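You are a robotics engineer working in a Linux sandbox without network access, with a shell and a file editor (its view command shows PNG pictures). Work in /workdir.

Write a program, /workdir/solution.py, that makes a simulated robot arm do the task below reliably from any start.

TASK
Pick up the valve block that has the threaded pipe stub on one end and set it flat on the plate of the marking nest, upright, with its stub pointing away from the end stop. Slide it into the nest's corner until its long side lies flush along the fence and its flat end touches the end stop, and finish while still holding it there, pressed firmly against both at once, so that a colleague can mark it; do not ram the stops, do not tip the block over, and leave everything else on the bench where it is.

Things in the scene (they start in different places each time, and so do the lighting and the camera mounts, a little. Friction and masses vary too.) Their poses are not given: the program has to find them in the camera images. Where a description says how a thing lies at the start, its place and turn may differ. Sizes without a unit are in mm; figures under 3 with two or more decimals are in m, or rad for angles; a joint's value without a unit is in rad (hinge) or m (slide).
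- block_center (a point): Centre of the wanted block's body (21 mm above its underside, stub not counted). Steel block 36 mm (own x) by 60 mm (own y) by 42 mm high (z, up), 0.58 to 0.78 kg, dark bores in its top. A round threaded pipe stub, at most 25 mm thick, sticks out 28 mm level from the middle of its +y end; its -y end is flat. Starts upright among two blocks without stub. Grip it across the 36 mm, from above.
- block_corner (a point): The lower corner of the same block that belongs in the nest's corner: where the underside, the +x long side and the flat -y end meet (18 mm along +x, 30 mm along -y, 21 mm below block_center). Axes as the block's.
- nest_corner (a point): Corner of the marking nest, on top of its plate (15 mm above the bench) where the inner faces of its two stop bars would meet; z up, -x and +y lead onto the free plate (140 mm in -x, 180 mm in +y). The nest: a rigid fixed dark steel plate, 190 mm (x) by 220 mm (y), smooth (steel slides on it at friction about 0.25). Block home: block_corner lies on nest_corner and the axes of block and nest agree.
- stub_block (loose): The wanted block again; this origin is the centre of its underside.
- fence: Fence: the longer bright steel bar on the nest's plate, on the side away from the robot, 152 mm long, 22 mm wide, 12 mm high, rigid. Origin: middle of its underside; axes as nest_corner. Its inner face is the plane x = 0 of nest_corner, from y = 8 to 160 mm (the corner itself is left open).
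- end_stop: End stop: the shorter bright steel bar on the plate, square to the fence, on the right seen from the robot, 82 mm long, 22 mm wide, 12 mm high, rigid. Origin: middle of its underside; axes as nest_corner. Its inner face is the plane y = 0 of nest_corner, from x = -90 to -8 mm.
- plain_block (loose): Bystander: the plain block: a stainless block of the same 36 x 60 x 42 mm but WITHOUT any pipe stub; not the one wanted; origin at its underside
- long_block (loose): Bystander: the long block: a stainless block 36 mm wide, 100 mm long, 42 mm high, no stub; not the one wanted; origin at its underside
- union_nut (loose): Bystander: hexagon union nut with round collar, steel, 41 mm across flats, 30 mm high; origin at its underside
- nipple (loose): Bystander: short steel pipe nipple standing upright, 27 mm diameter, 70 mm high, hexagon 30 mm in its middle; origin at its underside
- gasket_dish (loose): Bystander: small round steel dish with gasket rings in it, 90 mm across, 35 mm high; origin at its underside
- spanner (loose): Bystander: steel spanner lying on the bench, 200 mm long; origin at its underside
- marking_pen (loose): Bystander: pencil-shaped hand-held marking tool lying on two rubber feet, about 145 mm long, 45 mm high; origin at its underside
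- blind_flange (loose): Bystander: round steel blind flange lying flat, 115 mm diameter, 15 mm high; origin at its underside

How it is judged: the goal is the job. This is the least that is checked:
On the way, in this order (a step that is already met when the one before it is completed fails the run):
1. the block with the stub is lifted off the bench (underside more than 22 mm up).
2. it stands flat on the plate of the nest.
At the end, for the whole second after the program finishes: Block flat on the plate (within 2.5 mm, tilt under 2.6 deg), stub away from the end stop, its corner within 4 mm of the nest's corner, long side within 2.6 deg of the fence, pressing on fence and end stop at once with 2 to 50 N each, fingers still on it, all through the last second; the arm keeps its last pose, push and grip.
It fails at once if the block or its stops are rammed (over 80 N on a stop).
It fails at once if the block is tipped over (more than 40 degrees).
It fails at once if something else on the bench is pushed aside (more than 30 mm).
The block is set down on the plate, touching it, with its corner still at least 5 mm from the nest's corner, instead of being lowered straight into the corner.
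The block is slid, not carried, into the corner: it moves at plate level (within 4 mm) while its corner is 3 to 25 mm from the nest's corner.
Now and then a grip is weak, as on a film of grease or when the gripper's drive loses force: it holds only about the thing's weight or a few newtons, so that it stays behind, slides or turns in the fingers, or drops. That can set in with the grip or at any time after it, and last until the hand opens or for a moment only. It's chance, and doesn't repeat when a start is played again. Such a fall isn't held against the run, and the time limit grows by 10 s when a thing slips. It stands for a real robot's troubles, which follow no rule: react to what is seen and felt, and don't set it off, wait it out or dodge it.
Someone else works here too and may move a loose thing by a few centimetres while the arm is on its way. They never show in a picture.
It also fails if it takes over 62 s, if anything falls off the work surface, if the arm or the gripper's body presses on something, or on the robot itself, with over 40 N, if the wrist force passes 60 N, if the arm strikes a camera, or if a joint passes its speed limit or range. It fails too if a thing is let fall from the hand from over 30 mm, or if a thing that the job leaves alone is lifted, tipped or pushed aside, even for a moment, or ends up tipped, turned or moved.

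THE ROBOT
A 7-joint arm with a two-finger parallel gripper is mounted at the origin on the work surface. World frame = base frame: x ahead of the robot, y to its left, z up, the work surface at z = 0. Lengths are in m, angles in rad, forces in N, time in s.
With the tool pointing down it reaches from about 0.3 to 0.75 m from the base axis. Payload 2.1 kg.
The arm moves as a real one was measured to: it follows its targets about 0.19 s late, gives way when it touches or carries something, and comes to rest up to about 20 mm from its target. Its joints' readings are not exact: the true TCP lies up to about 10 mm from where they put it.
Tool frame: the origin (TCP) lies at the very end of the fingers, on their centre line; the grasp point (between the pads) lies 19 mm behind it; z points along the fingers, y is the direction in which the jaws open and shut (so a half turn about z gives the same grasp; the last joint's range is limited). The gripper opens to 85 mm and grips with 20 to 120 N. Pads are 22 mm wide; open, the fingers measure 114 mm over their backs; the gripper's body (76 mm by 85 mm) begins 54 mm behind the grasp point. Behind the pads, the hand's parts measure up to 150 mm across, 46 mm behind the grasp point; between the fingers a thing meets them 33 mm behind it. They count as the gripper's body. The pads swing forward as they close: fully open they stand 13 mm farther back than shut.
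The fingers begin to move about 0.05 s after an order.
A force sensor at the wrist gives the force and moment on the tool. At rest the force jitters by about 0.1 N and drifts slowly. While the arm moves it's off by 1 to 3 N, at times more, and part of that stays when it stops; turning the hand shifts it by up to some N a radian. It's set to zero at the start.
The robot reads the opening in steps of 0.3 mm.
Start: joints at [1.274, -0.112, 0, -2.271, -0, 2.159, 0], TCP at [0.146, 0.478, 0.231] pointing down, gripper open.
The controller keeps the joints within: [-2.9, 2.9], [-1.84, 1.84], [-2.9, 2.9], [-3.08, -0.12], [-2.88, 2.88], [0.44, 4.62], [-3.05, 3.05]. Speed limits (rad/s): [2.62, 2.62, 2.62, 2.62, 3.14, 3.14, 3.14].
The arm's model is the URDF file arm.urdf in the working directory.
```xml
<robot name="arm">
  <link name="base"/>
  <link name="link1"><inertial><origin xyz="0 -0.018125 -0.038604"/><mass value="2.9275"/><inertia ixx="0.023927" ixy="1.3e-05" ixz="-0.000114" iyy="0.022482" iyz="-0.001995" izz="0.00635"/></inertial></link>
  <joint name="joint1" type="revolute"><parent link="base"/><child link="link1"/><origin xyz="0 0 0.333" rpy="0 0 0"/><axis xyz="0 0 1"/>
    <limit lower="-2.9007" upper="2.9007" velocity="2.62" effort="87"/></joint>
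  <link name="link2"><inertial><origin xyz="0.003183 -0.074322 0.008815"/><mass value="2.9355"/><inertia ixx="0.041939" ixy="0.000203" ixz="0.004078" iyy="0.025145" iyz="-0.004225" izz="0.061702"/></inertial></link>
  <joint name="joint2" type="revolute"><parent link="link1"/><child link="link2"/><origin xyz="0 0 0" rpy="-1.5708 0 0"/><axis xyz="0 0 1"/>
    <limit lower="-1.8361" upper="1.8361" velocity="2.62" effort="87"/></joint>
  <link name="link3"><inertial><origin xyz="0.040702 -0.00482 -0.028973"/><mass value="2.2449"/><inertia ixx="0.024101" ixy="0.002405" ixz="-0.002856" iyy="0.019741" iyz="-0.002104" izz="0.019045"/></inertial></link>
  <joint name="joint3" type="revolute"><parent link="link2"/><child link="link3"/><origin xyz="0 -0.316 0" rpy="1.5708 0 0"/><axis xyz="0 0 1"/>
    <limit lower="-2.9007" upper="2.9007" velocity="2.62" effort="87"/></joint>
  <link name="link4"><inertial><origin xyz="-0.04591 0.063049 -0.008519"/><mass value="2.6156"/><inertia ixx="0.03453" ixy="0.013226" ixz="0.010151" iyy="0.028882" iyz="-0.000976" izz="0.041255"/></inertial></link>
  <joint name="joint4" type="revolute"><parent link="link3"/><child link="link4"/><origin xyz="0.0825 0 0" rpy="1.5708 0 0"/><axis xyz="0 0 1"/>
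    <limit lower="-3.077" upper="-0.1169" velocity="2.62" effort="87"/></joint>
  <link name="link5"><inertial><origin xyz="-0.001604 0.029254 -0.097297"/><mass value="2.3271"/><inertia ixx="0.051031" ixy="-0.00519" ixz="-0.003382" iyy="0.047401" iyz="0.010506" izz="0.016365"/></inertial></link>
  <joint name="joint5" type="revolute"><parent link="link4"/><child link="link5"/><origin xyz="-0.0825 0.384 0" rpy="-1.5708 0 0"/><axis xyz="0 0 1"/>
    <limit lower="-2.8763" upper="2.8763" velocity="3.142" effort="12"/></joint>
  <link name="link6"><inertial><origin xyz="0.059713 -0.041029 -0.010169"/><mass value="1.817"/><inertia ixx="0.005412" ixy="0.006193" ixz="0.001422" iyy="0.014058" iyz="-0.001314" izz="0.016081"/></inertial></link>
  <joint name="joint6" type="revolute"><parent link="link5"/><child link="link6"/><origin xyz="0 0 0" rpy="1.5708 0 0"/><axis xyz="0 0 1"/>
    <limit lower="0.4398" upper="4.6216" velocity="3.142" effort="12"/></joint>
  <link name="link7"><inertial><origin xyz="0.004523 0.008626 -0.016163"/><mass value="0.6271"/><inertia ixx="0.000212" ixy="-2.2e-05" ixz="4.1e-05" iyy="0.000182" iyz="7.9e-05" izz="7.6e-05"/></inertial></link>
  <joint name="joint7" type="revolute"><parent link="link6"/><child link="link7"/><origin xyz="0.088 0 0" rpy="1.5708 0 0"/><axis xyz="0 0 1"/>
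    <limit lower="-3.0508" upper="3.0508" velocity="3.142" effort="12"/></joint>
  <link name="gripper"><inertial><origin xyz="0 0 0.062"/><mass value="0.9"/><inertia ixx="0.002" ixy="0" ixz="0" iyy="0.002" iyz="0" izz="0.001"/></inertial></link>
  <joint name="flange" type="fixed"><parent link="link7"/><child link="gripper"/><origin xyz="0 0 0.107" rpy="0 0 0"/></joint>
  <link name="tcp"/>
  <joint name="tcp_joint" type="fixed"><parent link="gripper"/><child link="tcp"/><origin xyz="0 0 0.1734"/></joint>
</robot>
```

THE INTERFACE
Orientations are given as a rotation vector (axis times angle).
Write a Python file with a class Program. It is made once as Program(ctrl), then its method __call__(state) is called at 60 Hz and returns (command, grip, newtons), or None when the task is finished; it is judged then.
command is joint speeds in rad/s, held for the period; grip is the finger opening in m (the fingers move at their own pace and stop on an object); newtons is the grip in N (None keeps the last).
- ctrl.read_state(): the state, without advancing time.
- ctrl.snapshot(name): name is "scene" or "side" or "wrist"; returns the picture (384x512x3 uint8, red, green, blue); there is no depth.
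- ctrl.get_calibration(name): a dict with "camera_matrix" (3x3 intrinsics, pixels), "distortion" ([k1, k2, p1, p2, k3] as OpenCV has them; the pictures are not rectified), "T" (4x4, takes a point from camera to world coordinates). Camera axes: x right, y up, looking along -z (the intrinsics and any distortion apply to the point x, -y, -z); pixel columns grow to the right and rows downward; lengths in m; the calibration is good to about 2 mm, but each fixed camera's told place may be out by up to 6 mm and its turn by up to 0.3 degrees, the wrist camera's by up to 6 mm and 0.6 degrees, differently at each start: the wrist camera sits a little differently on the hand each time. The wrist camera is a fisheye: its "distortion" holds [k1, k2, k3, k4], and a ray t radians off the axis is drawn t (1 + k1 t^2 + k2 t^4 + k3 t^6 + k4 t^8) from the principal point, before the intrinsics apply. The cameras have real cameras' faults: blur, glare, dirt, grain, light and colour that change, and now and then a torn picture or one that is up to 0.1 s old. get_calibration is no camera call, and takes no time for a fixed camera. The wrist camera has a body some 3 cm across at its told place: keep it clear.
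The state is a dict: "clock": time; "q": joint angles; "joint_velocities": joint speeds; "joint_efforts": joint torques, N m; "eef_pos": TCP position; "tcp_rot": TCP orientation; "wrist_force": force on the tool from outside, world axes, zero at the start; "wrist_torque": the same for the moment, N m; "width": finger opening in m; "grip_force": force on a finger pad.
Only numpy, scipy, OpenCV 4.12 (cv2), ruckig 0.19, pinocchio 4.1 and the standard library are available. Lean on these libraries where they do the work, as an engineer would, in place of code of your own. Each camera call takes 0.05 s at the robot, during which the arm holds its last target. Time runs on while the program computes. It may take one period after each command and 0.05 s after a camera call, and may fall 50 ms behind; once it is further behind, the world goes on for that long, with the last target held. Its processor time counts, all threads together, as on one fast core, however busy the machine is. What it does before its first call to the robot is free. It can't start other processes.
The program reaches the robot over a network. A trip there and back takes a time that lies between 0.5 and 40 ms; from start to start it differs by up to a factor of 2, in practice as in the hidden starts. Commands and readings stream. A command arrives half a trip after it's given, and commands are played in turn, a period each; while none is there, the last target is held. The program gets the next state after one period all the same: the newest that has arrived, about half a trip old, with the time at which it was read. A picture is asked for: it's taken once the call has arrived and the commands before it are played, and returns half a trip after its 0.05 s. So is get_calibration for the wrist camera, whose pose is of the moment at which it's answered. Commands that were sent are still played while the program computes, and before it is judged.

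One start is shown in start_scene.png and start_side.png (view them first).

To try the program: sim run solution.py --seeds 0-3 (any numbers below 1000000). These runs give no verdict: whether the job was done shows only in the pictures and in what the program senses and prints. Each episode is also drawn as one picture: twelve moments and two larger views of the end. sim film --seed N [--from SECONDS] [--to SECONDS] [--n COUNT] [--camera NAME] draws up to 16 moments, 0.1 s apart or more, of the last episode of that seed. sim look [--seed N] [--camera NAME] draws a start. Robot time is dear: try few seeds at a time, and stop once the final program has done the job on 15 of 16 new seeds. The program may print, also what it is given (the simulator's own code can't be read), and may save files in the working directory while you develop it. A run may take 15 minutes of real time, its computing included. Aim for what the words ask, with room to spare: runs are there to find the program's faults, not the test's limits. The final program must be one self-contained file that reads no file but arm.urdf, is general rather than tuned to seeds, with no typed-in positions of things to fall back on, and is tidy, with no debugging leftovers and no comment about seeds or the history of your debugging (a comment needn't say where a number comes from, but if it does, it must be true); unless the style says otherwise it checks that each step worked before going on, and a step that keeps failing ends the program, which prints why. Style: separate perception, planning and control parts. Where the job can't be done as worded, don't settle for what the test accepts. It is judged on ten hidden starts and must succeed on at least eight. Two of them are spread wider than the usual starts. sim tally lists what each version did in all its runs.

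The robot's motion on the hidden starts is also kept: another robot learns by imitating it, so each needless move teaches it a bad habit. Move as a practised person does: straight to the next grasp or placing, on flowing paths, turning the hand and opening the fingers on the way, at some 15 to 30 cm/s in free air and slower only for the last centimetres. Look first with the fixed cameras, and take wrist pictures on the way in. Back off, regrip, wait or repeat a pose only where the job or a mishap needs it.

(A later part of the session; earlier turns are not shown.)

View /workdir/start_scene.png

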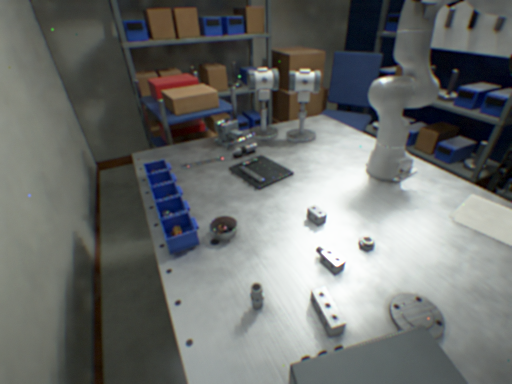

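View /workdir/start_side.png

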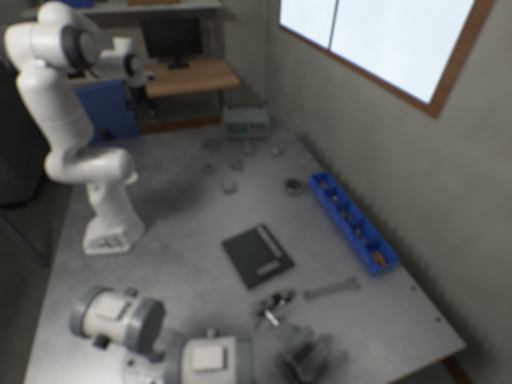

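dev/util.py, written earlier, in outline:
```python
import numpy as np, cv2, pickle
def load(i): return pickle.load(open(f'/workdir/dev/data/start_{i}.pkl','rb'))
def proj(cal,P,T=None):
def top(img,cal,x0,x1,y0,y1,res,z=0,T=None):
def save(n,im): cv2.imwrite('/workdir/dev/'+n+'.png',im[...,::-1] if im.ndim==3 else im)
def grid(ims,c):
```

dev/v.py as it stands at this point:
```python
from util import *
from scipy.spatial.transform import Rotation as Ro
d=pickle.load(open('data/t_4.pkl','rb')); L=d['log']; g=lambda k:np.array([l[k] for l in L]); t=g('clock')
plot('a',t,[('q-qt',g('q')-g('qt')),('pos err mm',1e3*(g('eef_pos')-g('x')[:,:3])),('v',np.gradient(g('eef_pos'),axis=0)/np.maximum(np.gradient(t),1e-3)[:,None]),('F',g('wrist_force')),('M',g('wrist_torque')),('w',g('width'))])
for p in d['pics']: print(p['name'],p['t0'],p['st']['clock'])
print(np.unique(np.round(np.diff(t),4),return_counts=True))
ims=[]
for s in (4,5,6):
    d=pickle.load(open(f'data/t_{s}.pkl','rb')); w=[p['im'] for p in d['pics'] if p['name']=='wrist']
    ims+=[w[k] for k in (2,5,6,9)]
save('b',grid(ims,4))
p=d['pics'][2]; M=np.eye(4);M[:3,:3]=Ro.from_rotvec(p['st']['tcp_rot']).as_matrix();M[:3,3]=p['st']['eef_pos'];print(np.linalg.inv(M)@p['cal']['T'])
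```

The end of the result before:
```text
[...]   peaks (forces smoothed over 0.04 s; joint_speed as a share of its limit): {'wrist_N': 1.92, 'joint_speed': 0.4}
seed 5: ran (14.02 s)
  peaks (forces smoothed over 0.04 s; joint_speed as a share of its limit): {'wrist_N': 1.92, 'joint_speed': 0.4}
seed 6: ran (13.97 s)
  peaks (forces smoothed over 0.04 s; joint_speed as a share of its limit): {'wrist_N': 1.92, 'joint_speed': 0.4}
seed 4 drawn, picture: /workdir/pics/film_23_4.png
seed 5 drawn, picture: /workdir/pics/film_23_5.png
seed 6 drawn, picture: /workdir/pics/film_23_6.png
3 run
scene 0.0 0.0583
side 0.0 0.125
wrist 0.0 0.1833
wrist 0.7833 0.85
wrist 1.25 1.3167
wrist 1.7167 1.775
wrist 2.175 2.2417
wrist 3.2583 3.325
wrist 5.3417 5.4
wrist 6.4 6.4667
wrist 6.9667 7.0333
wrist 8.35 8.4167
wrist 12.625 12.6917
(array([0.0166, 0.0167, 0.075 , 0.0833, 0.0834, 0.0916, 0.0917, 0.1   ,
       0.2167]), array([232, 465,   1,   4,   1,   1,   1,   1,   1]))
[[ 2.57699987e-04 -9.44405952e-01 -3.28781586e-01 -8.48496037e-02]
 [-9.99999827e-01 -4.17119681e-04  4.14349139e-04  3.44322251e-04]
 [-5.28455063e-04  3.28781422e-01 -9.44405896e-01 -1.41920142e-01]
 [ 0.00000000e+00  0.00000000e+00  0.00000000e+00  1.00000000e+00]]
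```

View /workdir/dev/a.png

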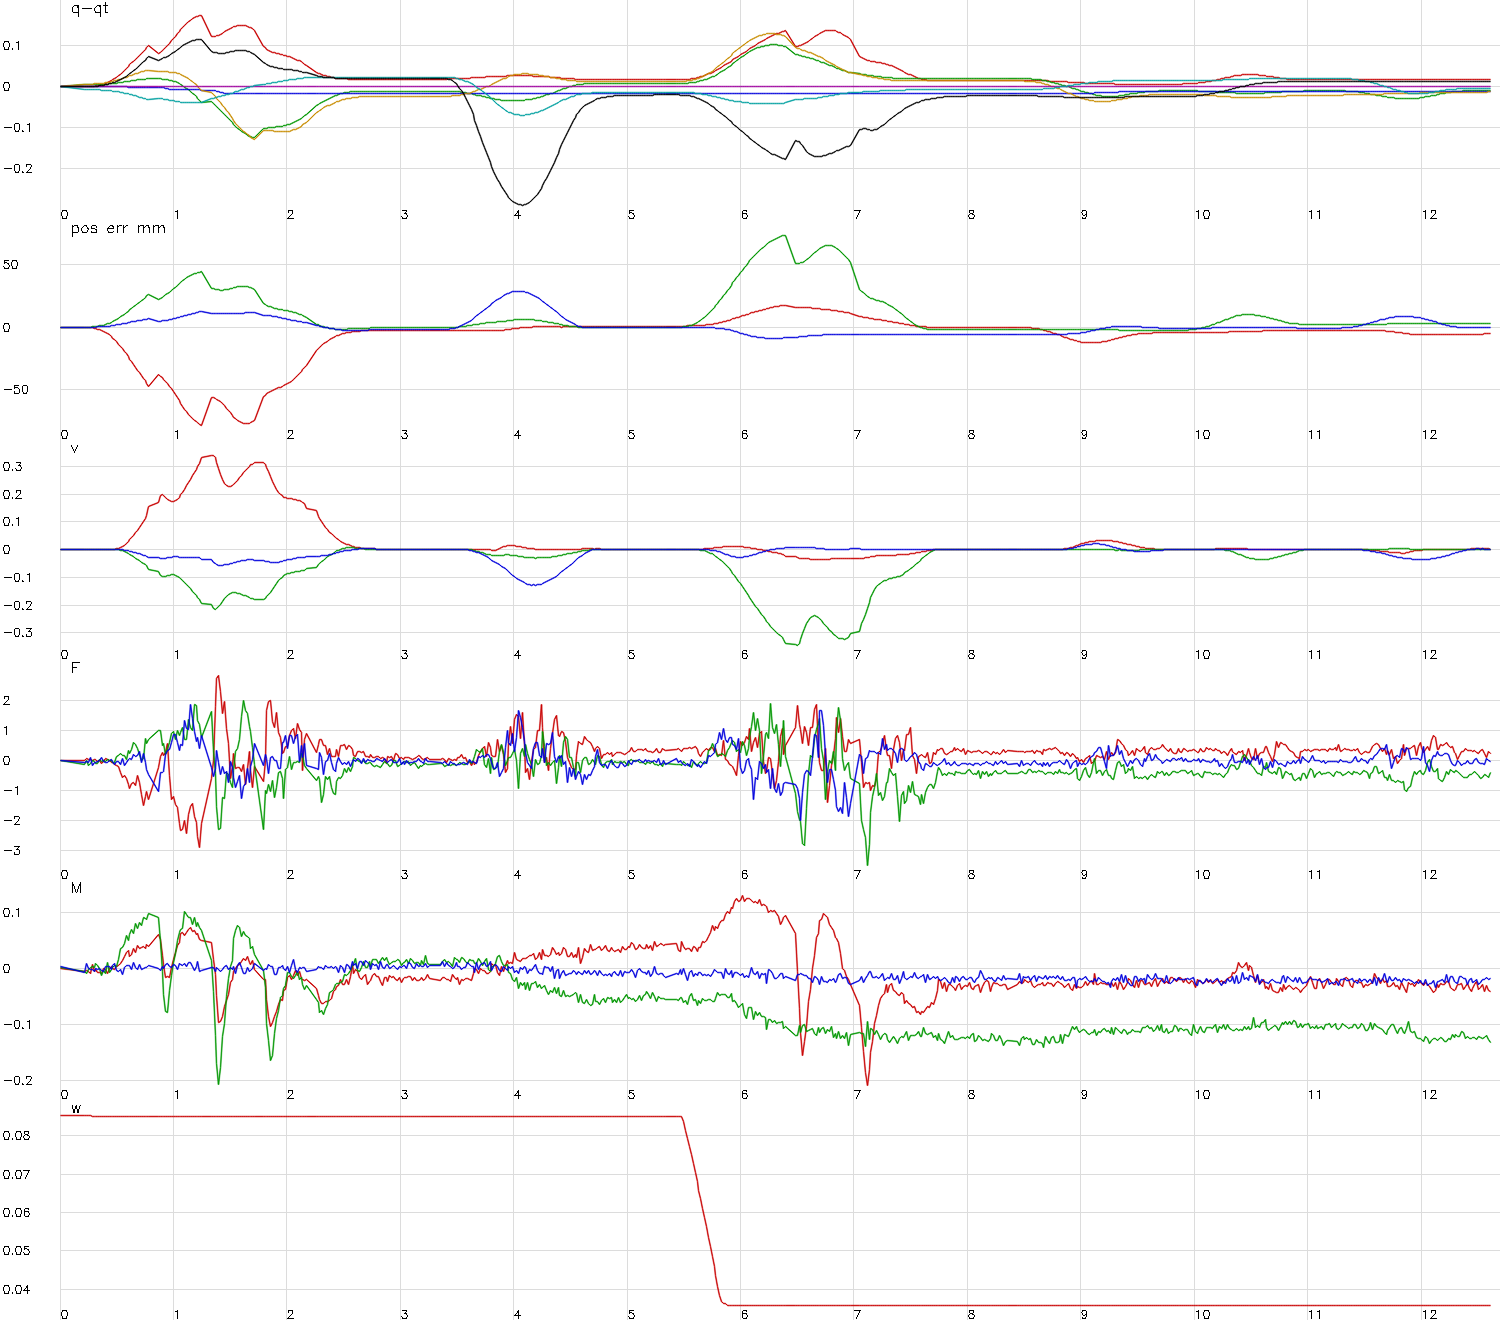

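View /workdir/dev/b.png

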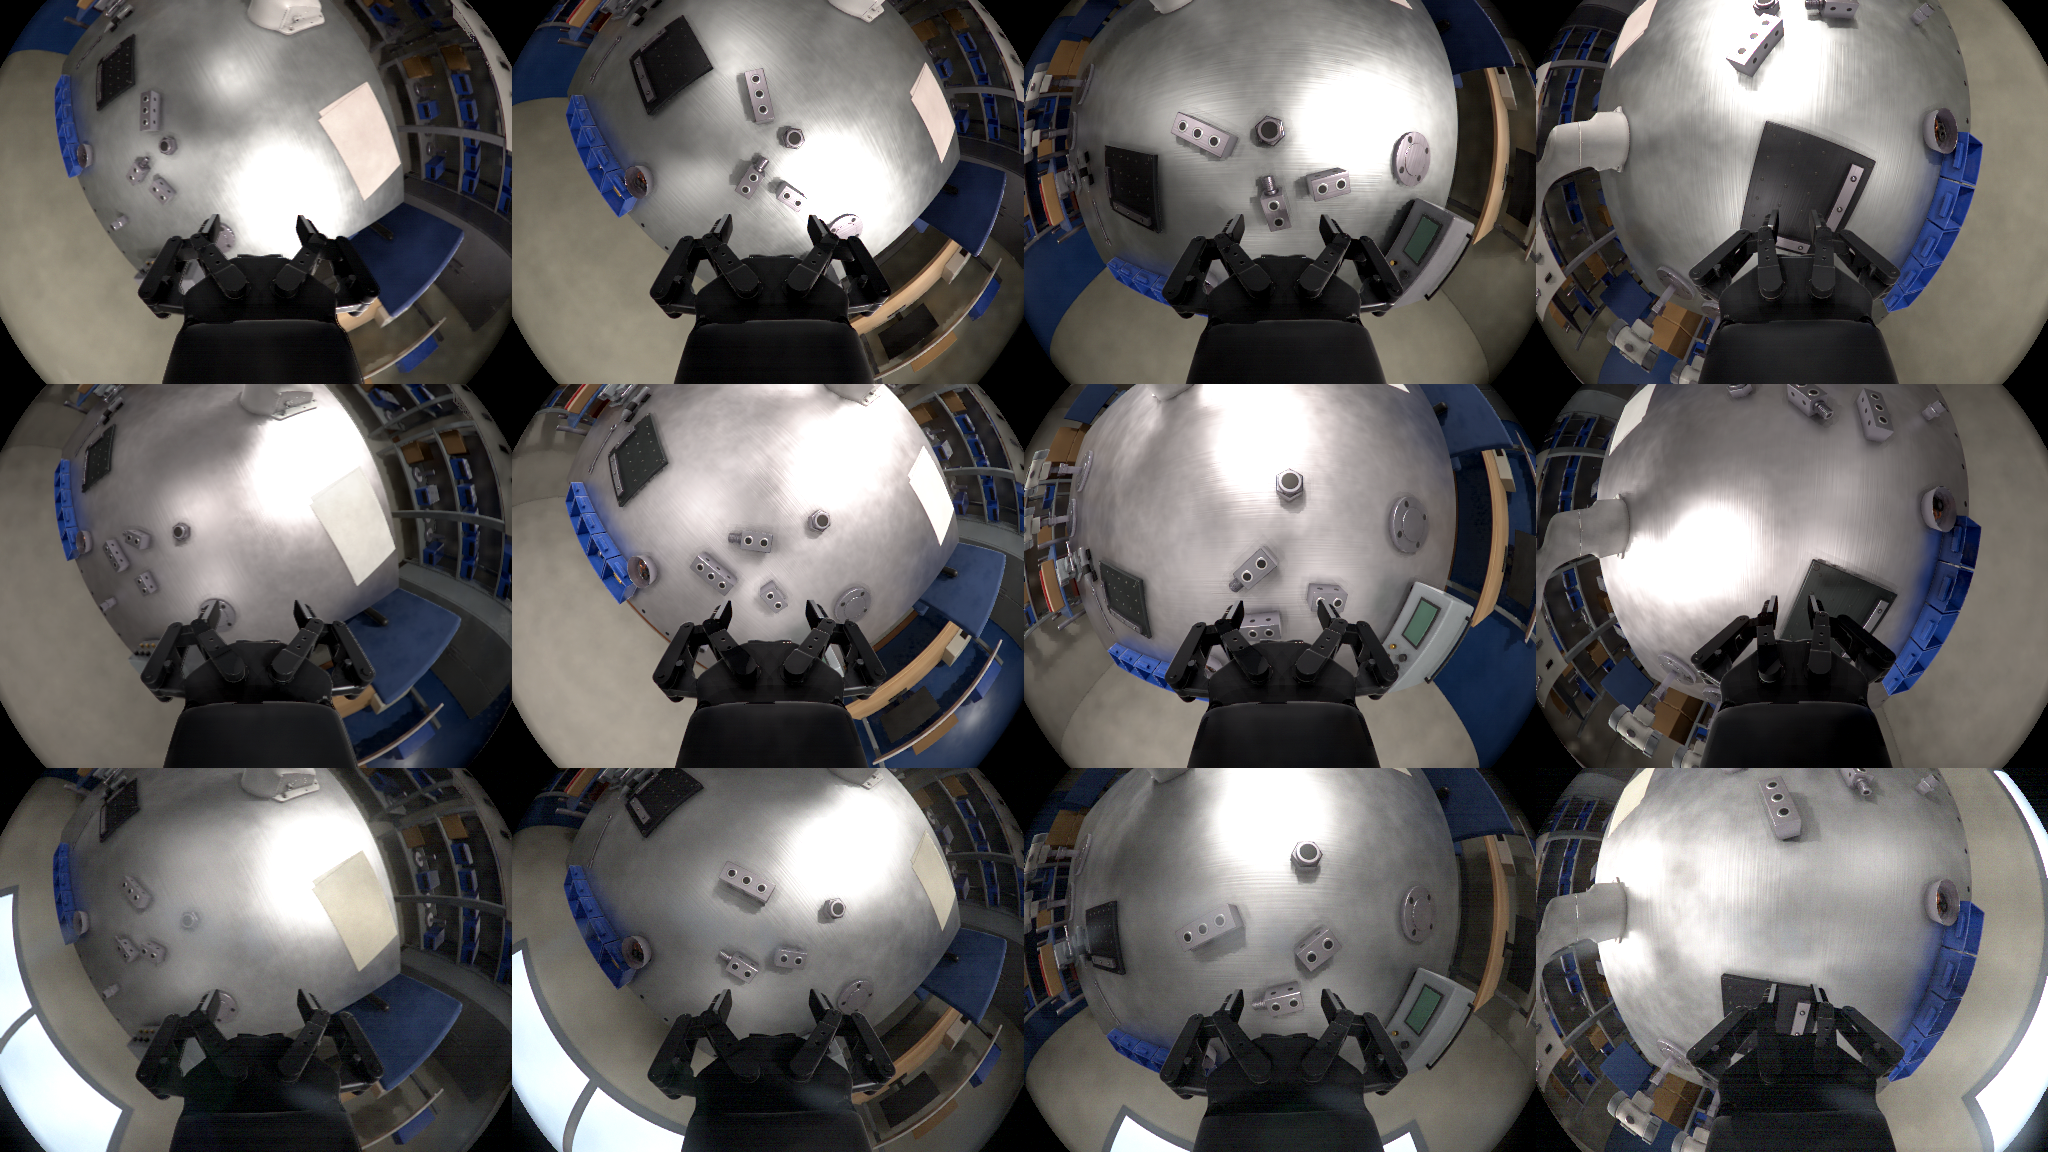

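```bash
cd /workdir/dev; cat > v.py <<'E'
from util import *
import pinocchio as pin
np.set_printoptions(precision=3,suppress=True,linewidth=160)
m=pin.buildModelFromUrdf('../arm.urdf');D=m.createData();f=m.getFrameId('tcp')
for s in (4,5):
    d=pickle.load(open(f'data/t_{s}.pkl','rb')); L=d['log']; g=lambda k:np.array([l[k] for l in L]); t=g('clock')
    q,qt,v,tau=g('q'),g('qt'),g('joint_velocities'),g('joint_efforts')
    G=np.array([pin.computeGeneralizedGravity(m,D,x).copy() for x in q])
    for lag in (0,1,2,3):
        e=np.roll(qt,lag,0)-q; out=[]
        for j in range(7):
            A=np.c_[v[:,j],np.tanh(v[:,j]/.01),np.gradient(v[:,j])*60,np.ones(len(t))][5:]; ok=abs(v[5:,j])>.02
            if ok.sum()<10: continue
            c,*_=np.linalg.lstsq(A[ok],e[5:,j][ok],rcond=None); out.append(np.r_[j,c,np.std(A[ok]@c-e[5:,j][ok])*1e3])
        if lag in(1,2): print(lag);print(np.array(out))
    e=np.roll(qt,1,0)-q
    for j in range(7):
        A=np.c_[e[:,j],v[:,j],np.ones(len(t))][5:]; c,*_=np.linalg.lstsq(A,(tau-G)[5:,j],rcond=None); print(j,c,np.std(A@c-(tau-G)[5:,j]))
plot('a',t,[('tau-g',tau-G),('e',np.clip(e,-.04,.04)),('v',np.clip(v,-.1,.1))],H=350)
ims=[]
for s,c in ((4,(.55,.28)),(5,(.52,.2)),(6,(.58,.25))):
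    d=pickle.load(open(f'data/t_{s}.pkl','rb')); w=[p for p in d['pics'] if p['name']=='wrist']
    for k in (5,6): ims.append(top(w[k]['im'],w[k]['cal'],c[0]-.15,c[0]+.15,c[1]-.15,c[1]+.15,.0005,.042)[:600,:600])
save('b',grid(ims,3))
E
python v.py
```

View /workdir/dev/a.png

View /workdir/dev/b.png

```text
1
[[ 0.     0.173  0.051  0.011  0.031 10.614]
 [ 1.     0.224  0.022  0.018 -0.016 10.568]
 [ 2.    -0.087  0.041  0.002  0.045  3.527]
 [ 3.     0.254  0.017  0.016 -0.001 11.547]
 [ 5.     0.183 -0.062  0.014  0.073  7.66 ]
 [ 6.     0.186  0.023  0.009  0.005 12.235]]
2
[[ 0.     0.155  0.058  0.01   0.039  9.728]
 [ 1.     0.208  0.021  0.016 -0.016  9.982]
 [ 2.    -0.087  0.041  0.002  0.045  3.527]
 [ 3.     0.238  0.017  0.014 -0.001 10.854]
 [ 5.     0.171 -0.062  0.012  0.073  7.255]
 [ 6.     0.172  0.022  0.007  0.005 10.438]]
0 [ 66.88  -11.848   0.269] 0.6244144691865926
1 [46.152 -9.414 -1.397] 0.44549736725090994
2 [101.471  -9.168  -1.073] 0.7563935671779806
3 [33.317 -6.843  0.826] 0.35634670403880114
4 [-3712.587    -4.797     0.015] 0.19636021864257053
5 [19.991 -3.032  0.292] 0.19340238561907505
6 [14.765 -2.594  0.009] 0.229131319833568
1
[[ 0.     0.166  0.076  0.011  0.057  9.24 ]
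 [ 1.     0.217  0.021  0.018 -0.015 10.118]
 [ 2.    -0.154  0.467  0.002  0.467  3.525]
 [ 3.     0.248  0.017  0.015 -0.001 10.955]
 [ 5.     0.178 -0.034  0.013  0.046  7.411]
 [ 6.     0.179  0.023  0.008  0.005 10.936]]
2
[[ 0.     0.148  0.065  0.01   0.046  8.475]
 [ 1.     0.201  0.021  0.015 -0.015  9.585]
 [ 2.    -0.154  0.467  0.002  0.467  3.525]
 [ 3.     0.232  0.017  0.013 -0.001 10.352]
 [ 5.     0.166 -0.024  0.011  0.035  7.033]
 [ 6.     0.165  0.022  0.006  0.004  9.347]]
0 [ 73.83  -12.559   0.368] 0.5884068529489332
1 [47.289 -9.425 -1.391] 0.4355176581461328
2 [103.967 -11.569  -1.113] 0.7457347288876648
3 [34.218 -6.902  0.824] 0.3509350623616967
4 [-3368.962     3.128     0.018] 0.1962770165848696
5 [20.469 -3.059  0.296] 0.18745924274044581
6 [15.926 -2.733  0.006] 0.21347630164719728
```

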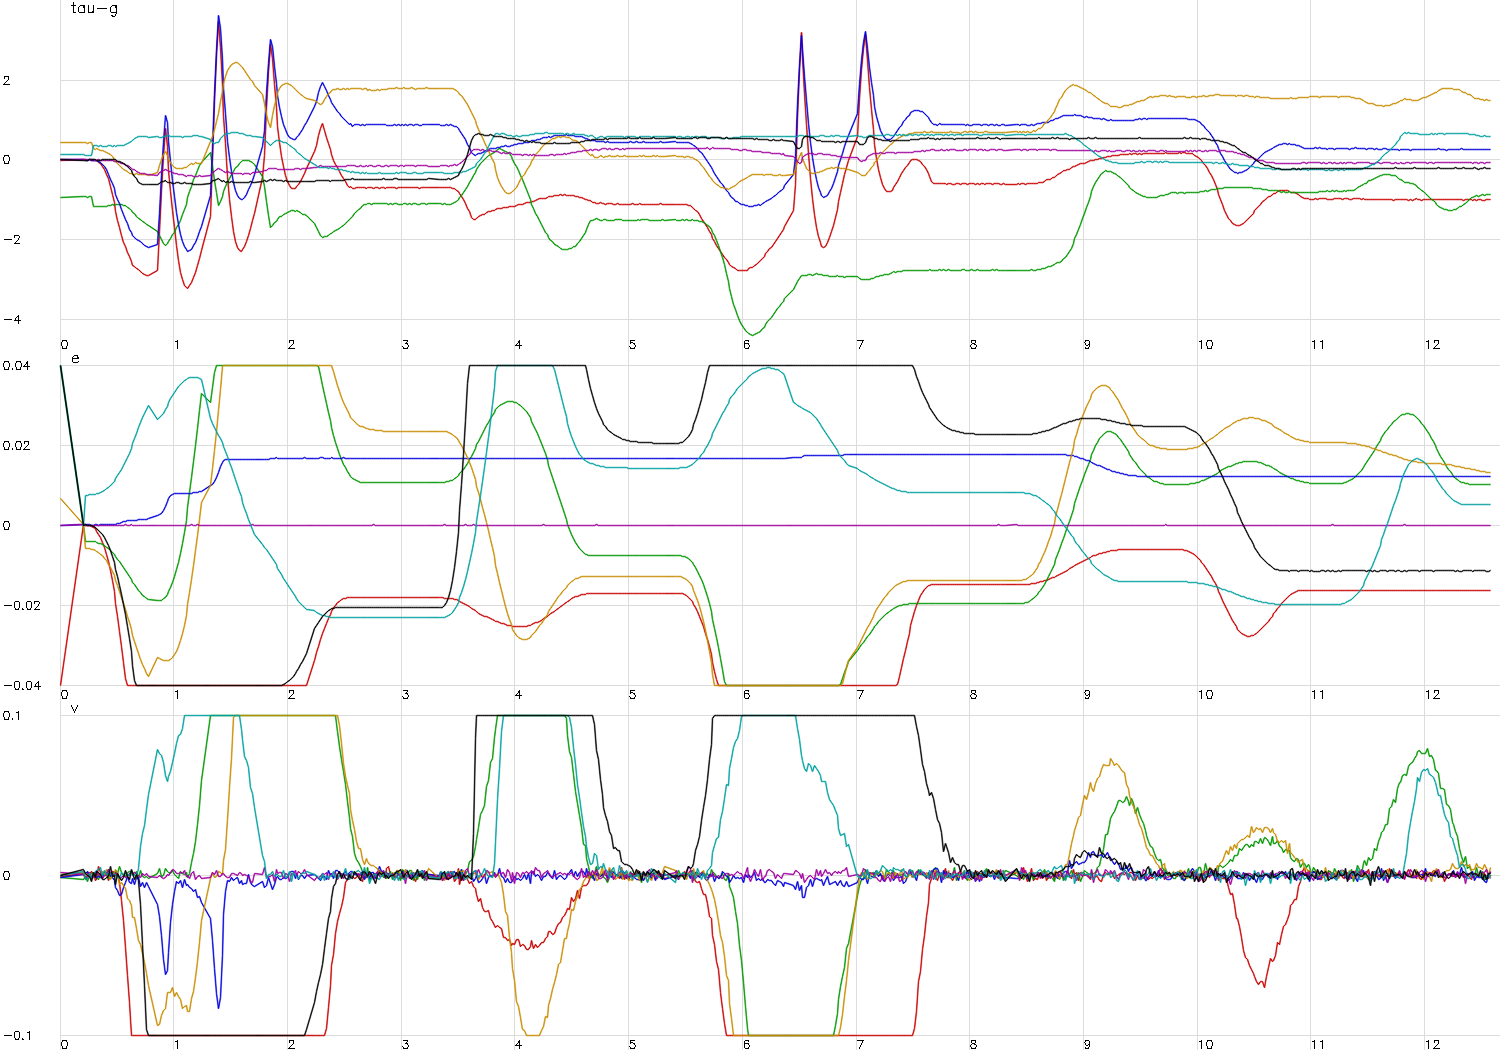

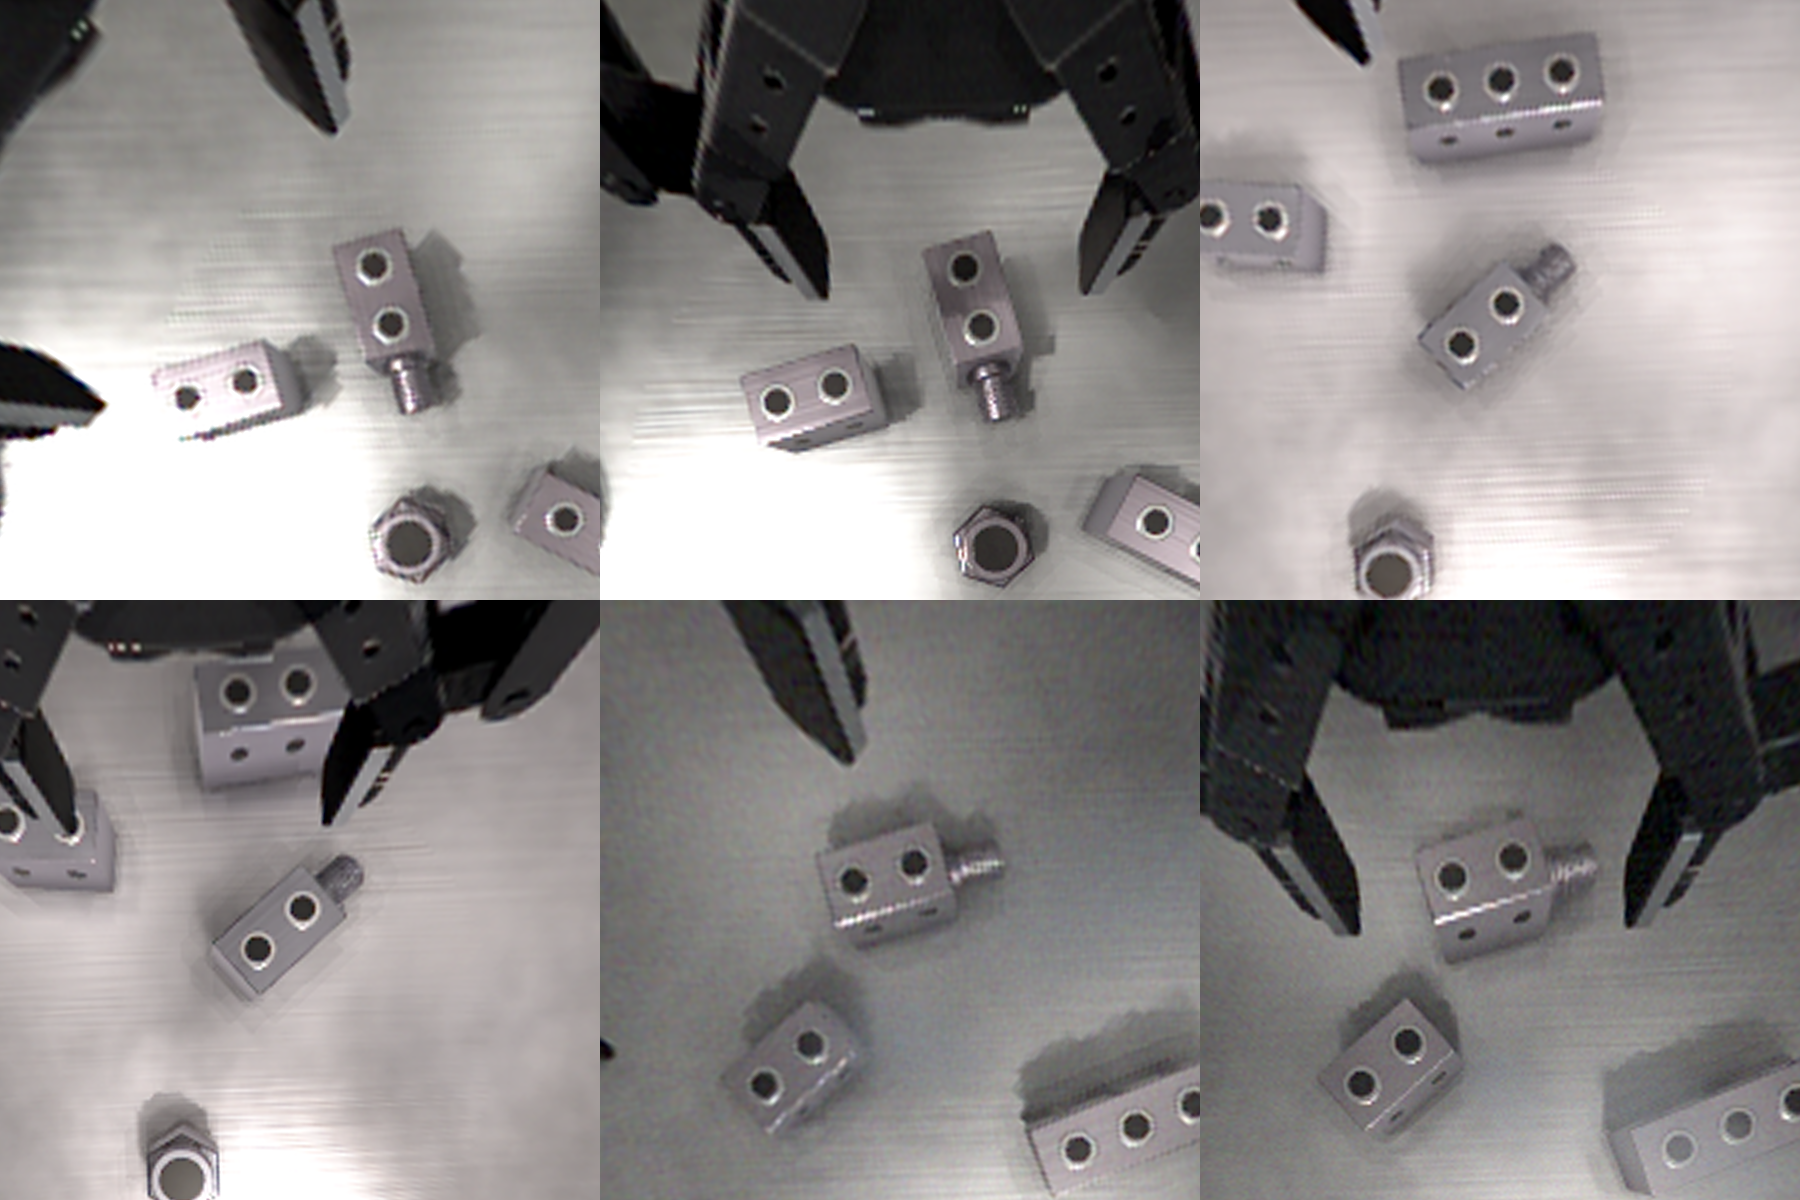

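```bash
cd /workdir/dev; cat > fit.py <<'E'
from util import *
import pinocchio as pin
from scipy.signal import savgol_filter as sg
np.set_printoptions(precision=3,suppress=True,linewidth=160)
m=pin.buildModelFromUrdf('../arm.urdf');D=m.createData()
d=pickle.load(open(f'data/t_4.pkl','rb')); L=d['log'][3:]; g=lambda k:np.array([l[k] for l in L]); t=g('clock')
q,qt,v,tau=g('q'),g('qt'),g('joint_velocities'),g('joint_efforts')
qt=qt.copy()
q0=d['log'][0]['q']; qt+=np.array([1.274,-0.112,0,-2.271,0,2.159,0])*0
G=np.array([pin.computeGeneralizedGravity(m,D,x).copy() for x in q])
ok=np.ones(len(t),bool)
for i in np.where(np.diff(t)>.02)[0]: ok[i-2:i+6]=False
ok[:4]=False
for fr in ('gripper','tcp'):
  f=m.getFrameId(fr)
  Js=np.array([pin.computeFrameJacobian(m,D,x,f,pin.LOCAL_WORLD_ALIGNED).copy() for x in q])
  for lag in (0,.5,1,1.5,2,2.5,3):
    e=np.array([np.interp(np.arange(len(t))-lag,np.arange(len(t)),qt[:,j]) for j in range(7)]).T-q
    A=[]
    for i in np.where(ok)[0]:
        J=Js[i];Jv,Jw=J[:3],J[3:]
        A.append(np.c_[np.diag(e[i]),Jv.T@Jv@e[i],Jw.T@Jw@e[i],-np.diag(v[i]),-Jv.T@Jv@v[i],-Jw.T@Jw@v[i],np.eye(7),Jv[2]])
    A=np.vstack(A);b=(tau-G)[ok].ravel();c,*_=np.linalg.lstsq(A,b,rcond=None)
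    print(fr,lag,np.std(A@c-b).round(4),c[:9],c[9:18],c[18:])
a=sg(v,9,2,deriv=1,delta=1/60,axis=0)
dyn=np.array([pin.rnea(m,D,*x).copy() for x in zip(q,v,a)])
r=tau-dyn
for j in range(7):
    k=ok&(abs(v[:,j])>.015)
    if k.sum()<10: continue
    A=np.c_[np.sign(v[k,j]),v[k,j],a[k,j],np.ones(k.sum())];c,*_=np.linalg.lstsq(A,r[k,j],rcond=None);print(j,c,np.std(A@c-r[k,j]))
print(d['log'][1]['q']-q0,d['log'][2]['q']-q0)
E
python fit.py
```

```text
gripper 0 0.2971 [   19.068    33.376    43.646    21.693 -2299.089    24.089    11.546   192.603     1.57 ] [ 5.701  7.94  31.43   5.261  3.458  4.011  2.361 33.275  0.146] [-0.37  -2.54   0.054  1.652  0.015  0.441  0.021 -2.341]
gripper 0.5 0.2818 [   21.932    33.701    43.594    22.38  -2267.994    24.558    12.022   205.796     2.259] [ 6.101  7.924 30.245  5.442  2.86   3.985  2.382 34.191  0.289] [-0.324 -2.352  0.058  1.511  0.012  0.412  0.017 -2.032]
gripper 1 0.2646 [   25.213    33.856    43.651    23.057 -2205.821    24.935    12.411   220.757     3.147] [ 6.524  7.873 28.827  5.619  2.143  3.929  2.376 35.201  0.464] [-0.27  -2.14   0.061  1.351  0.009  0.378  0.014 -1.683]
gripper 1.5 0.2462 [   28.629    33.857    43.7      23.678 -2106.573    25.2      12.664   236.637     4.188] [ 6.899  7.779 27.229  5.763  1.376  3.832  2.333 36.075  0.658] [-0.214 -1.913  0.065  1.179  0.005  0.34   0.01  -1.308]
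gripper 2 0.2253 [   32.352    33.633    43.869    24.268 -1953.569    25.345    12.755   254.768     5.473] [ 7.254  7.646 25.326  5.901  0.504  3.701  2.254 37.04   0.883] [-0.152 -1.658  0.067  0.986  0.001  0.297  0.007 -0.886]
gripper 2.5 0.2029 [   35.931    33.254    44.03     24.775 -1749.471    25.38     12.669   273.862     6.891] [ 7.499  7.481 23.226  5.999 -0.355  3.53   2.136 37.795  1.113] [-0.091 -1.391  0.071  0.783 -0.003  0.251  0.005 -0.442]
gripper 3 0.1775 [   39.465    32.642    44.352    25.213 -1472.524    25.298    12.372   295.51      8.539] [ 7.656  7.29  20.769  6.086 -1.253  3.326  1.98  38.583  1.362] [-0.03  -1.096  0.072  0.559 -0.006  0.199  0.003  0.048]
tcp 0 0.3098 [   32.964    41.436    58.728    21.849 -1255.122    26.635    11.824   149.921     1.29 ] [ 8.762  9.184 31.507  5.819  3.685  4.531  2.491 24.555  0.019] [-0.217 -2.299 -0.222  1.447  0.067  0.366  0.016 -1.908]
tcp 0.5 0.2958 [   36.893    42.259    58.389    22.697 -1211.611    27.343    12.453   160.07      1.805] [ 9.261  9.171 30.614  6.083  3.03   4.528  2.545 25.253  0.125] [-0.16  -2.099 -0.218  1.295  0.064  0.333  0.012 -1.576]
tcp 1 0.2805 [   41.348    42.989    58.106    23.556 -1145.117    28.001    13.028   171.502     2.477] [ 9.784  9.124 29.524  6.35   2.252  4.499  2.577 26.016  0.256] [-0.095 -1.876 -0.215  1.125  0.061  0.296  0.009 -1.207]
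tcp 1.5 0.2643 [   45.954    43.602    57.793    24.374 -1048.463    28.575    13.484   183.613     3.277] [10.237  9.027 28.265  6.586  1.392  4.431  2.573 26.681  0.404] [-0.027 -1.641 -0.211  0.945  0.057  0.255  0.005 -0.815]
tcp 2 0.2466 [  50.966   44.087   57.545   25.187 -910.622   29.079   13.818  197.311    4.27 ] [10.665  8.893 26.747  6.824  0.412  4.332  2.537 27.402  0.577] [ 0.047 -1.38  -0.209  0.745  0.053  0.21   0.002 -0.38 ]
tcp 2.5 0.2283 [  55.803   44.453   57.256   25.93  -731.162   29.501   13.989  211.716    5.374] [10.948  8.715 25.044  7.022 -0.602  4.195  2.461 27.972  0.755] [ 0.119 -1.109 -0.206  0.537  0.05   0.161 -0.001  0.073]
tcp 3 0.2088 [  60.647   44.693   57.051   26.636 -496.583   29.86    13.993  227.891    6.651] [11.127  8.508 23.046  7.217 -1.687  4.027  2.352 28.553  0.946] [ 0.191 -0.813 -0.204  0.309  0.046  0.107 -0.003  0.568]
0 [ 0.56  -0.555  0.152 -0.56 ] 0.1759819826374345
1 [ 1.27  -0.357  0.171 -2.075] 0.11754076106499034
2 [ 0.281 -4.37  -0.999  0.777] 0.19859806558321258
3 [0.838 0.473 0.065 0.768] 0.09897412528658611
5 [0.301 0.138 0.064 0.301] 0.020467815663667996
6 [ 0.552 -0.061  0.03  -0.016] 0.014796759659552856
[-0.  0.  0. -0. -0.  0.  0.] [ 0. -0. -0.  0. -0.  0.  0.]
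```

```bash
cd /workdir/dev; sed -i "s/for lag in (0,.5,1,1.5,2,2.5,3)/for lag in (3,4,4.5,5,5.5,6,6.5,7)/; s/i-2:i+6/i-2:i+9/; s/ok\[:4\]/ok[:9]/" fit.py; python fit.py | head -16;  sed -i 's/t_4/t_5/' fit.py; python fit.py | head -8
```

```text
gripper 3 0.1519 [   31.788    34.289    45.225    26.184 -1525.618    24.85     12.957   270.669     8.278] [ 6.02   7.561  1.892  6.174  0.319  3.225  2.076 34.351  1.336] [-0.153 -1.206  0.043  0.656  0.     0.221  0.013 -0.116]
gripper 4 0.1045 [  38.762   32.595   45.827   26.398 -868.385   24.768   11.996  320.514   11.455] [ 6.364  7.116  1.034  6.161 -1.344  2.803  1.707 36.167  1.725] [-0.03  -0.577  0.049  0.176 -0.007  0.109  0.008  0.93 ]
gripper 4.5 0.0792 [  41.372   31.723   46.427   26.278 -477.599   24.699   11.278  346.427   12.994] [ 6.297  6.923  0.425  6.093 -1.993  2.563  1.492 36.481  1.872] [ 0.019 -0.257  0.047 -0.067 -0.01   0.052  0.006  1.461]
gripper 5 0.0551 [ 43.022  30.869  47.508  25.991 -41.087  24.646  10.432 373.488  14.478] [ 6.048  6.771 -0.322  5.996 -2.508  2.312  1.27  36.446  1.985] [ 0.052  0.069  0.037 -0.314 -0.012 -0.006  0.006  2.004]
gripper 5.5 0.0428 [ 42.959  30.403  48.912  25.546 349.645  24.718   9.722 396.781  15.538] [ 5.557  6.687 -1.117  5.837 -2.688  2.067  1.078 35.472  2.011] [ 0.057  0.356  0.02  -0.529 -0.012 -0.057  0.006  2.482]
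gripper 6 0.0547 [ 41.145  30.267  51.03   24.945 713.282  24.909   9.12  417.614  16.257] [ 4.873  6.669 -2.008  5.637 -2.61   1.83   0.912 33.817  1.975] [ 0.033  0.618 -0.011 -0.723 -0.011 -0.102  0.007  2.918]
gripper 6.5 0.0802 [ 37.569  30.743  53.482  24.274 951.6    25.266   8.869 430.897  16.373] [ 4.052  6.706 -2.906  5.376 -2.179  1.611  0.798 31.068  1.851] [-0.021  0.811 -0.05  -0.864 -0.009 -0.134  0.008  3.244]
gripper 7 0.1114 [  32.475   31.687   56.658   23.531 1100.967   25.752    8.863  438.574   16.037] [ 3.173  6.778 -3.866  5.075 -1.516  1.406  0.716 27.614  1.673] [-0.101  0.957 -0.103 -0.966 -0.005 -0.156  0.01   3.494]
tcp 3 0.1779 [  53.194   45.489   57.526   27.905 -312.934   28.841   14.606  203.965    6.438] [ 9.463  8.622 -6.346  7.363  0.978  3.797  2.447 24.588  0.94 ] [ 0.081 -1.015 -0.229  0.478  0.06   0.148  0.009  0.247]
tcp 4 0.1487 [ 63.093  45.826  57.129  28.795 272.549  29.661  14.4   238.6     8.713] [ 9.808  8.143 -8.094  7.564 -0.795  3.449  2.179 25.702  1.208] [ 0.228 -0.416 -0.226  0.015  0.053  0.038  0.004  1.247]
tcp 4.5 0.1374 [ 66.797  45.981  57.033  29.035 603.389  30.069  14.078 256.565   9.78 ] [ 9.645  7.896 -9.127  7.597 -1.569  3.241  2.009 25.854  1.302] [ 0.282 -0.116 -0.227 -0.216  0.051 -0.017  0.002  1.749]
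tcp 5 0.1308 [ 69.252  46.183  57.213  29.138 954.137  30.514  13.656 275.192  10.762] [  9.242   7.667 -10.253   7.602  -2.24    3.018   1.829  25.756   1.365] [ 0.317  0.186 -0.233 -0.448  0.049 -0.073  0.001  2.254]
tcp 5.5 0.1303 [  69.573   46.559   57.548   29.049 1258.834   31.021   13.287  291.68    11.425] [  8.53    7.461 -11.303   7.528  -2.665   2.786   1.659  25.06    1.366] [ 0.319  0.454 -0.243 -0.653  0.048 -0.122  0.     2.702]
tcp 6 0.1377 [  67.778   47.121   58.362   28.799 1521.855   31.6     12.978  306.67    11.809] [  7.582   7.289 -12.314   7.406  -2.874   2.548   1.504  23.905   1.319] [ 0.288  0.698 -0.261 -0.837  0.048 -0.166  0.     3.11 ]
tcp 6.5 0.15 [  63.881   47.915   59.413   28.395 1683.74    32.216   12.857  317.358   11.788] [  6.461   7.132 -13.164   7.197  -2.812   2.306   1.374  22.053   1.215] [ 0.225  0.887 -0.284 -0.978  0.048 -0.199  0.001  3.428]
tcp 7 0.1676 [  58.153   48.914   61.045   27.87  1760.478   32.859   12.876  324.605   11.442] [  5.262   6.991 -13.916   6.933  -2.531   2.059   1.261  19.709   1.074] [ 0.134  1.035 -0.316 -1.084  0.049 -0.222  0.001  3.68 ]
gripper 3 0.1235 [   34.152    33.651    45.438    26.302 -1307.319    24.808    12.585   293.23      9.819] [ 6.002  7.309  0.075  6.199  0.581  2.999  1.905 35.167  1.536] [-0.111 -0.847  0.042  0.382 -0.004  0.158  0.01   0.495]
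gripper 4 0.075 [  40.323   31.908   46.485   26.204 -561.976   24.713   11.316  345.407   12.95 ] [ 6.124  6.909 -0.397  6.117 -0.722  2.543  1.499 36.42   1.863] [-0.001 -0.205  0.041 -0.107 -0.011  0.043  0.006  1.562]
gripper 4.5 0.0529 [  42.061   31.173   47.366   25.908 -165.922   24.708   10.558  370.998   14.298] [ 5.908  6.762 -0.977  6.005 -1.282  2.299  1.289 36.244  1.954] [ 0.033  0.104  0.034 -0.34  -0.013 -0.012  0.005  2.074]
gripper 5 0.0423 [ 42.497  30.574  48.787  25.436 237.169  24.766   9.764 396.455  15.471] [ 5.498  6.669 -1.823  5.858 -1.762  2.053  1.085 35.583  1.999] [ 0.046  0.405  0.017 -0.567 -0.014 -0.065  0.006  2.573]
gripper 5.5 0.0543 [ 41.063  30.464  50.524  24.836 561.029  24.974   9.208 416.517  16.128] [ 4.871  6.639 -2.879  5.648 -2.015  1.821  0.923 33.89   1.956] [ 0.027  0.652 -0.008 -0.75  -0.013 -0.108  0.007  2.984]
gripper 6 0.081 [ 37.817  30.749  52.969  24.109 820.074  25.312   8.829 432.745  16.383] [ 4.092  6.665 -4.181  5.396 -2.091  1.6    0.792 31.478  1.852] [-0.021  0.861 -0.046 -0.903 -0.011 -0.143  0.008  3.333]
gripper 6.5 0.1098 [ 33.115  31.609  55.637  23.372 949.453  25.78    8.813 440.76   16.076] [ 3.249  6.716 -5.589  5.091 -1.924  1.397  0.707 28.073  1.679] [-0.094  0.999 -0.09  -1.    -0.007 -0.163  0.009  3.569]
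gripper 7 0.1404 [ 27.198  32.875  58.925  22.609 980.774  26.339   9.022 442.923  15.375] [ 2.407  6.774 -7.152  4.754 -1.591  1.203  0.646 24.095  1.47 ] [-0.189  1.09  -0.147 -1.059 -0.003 -0.175  0.01   3.727]
```

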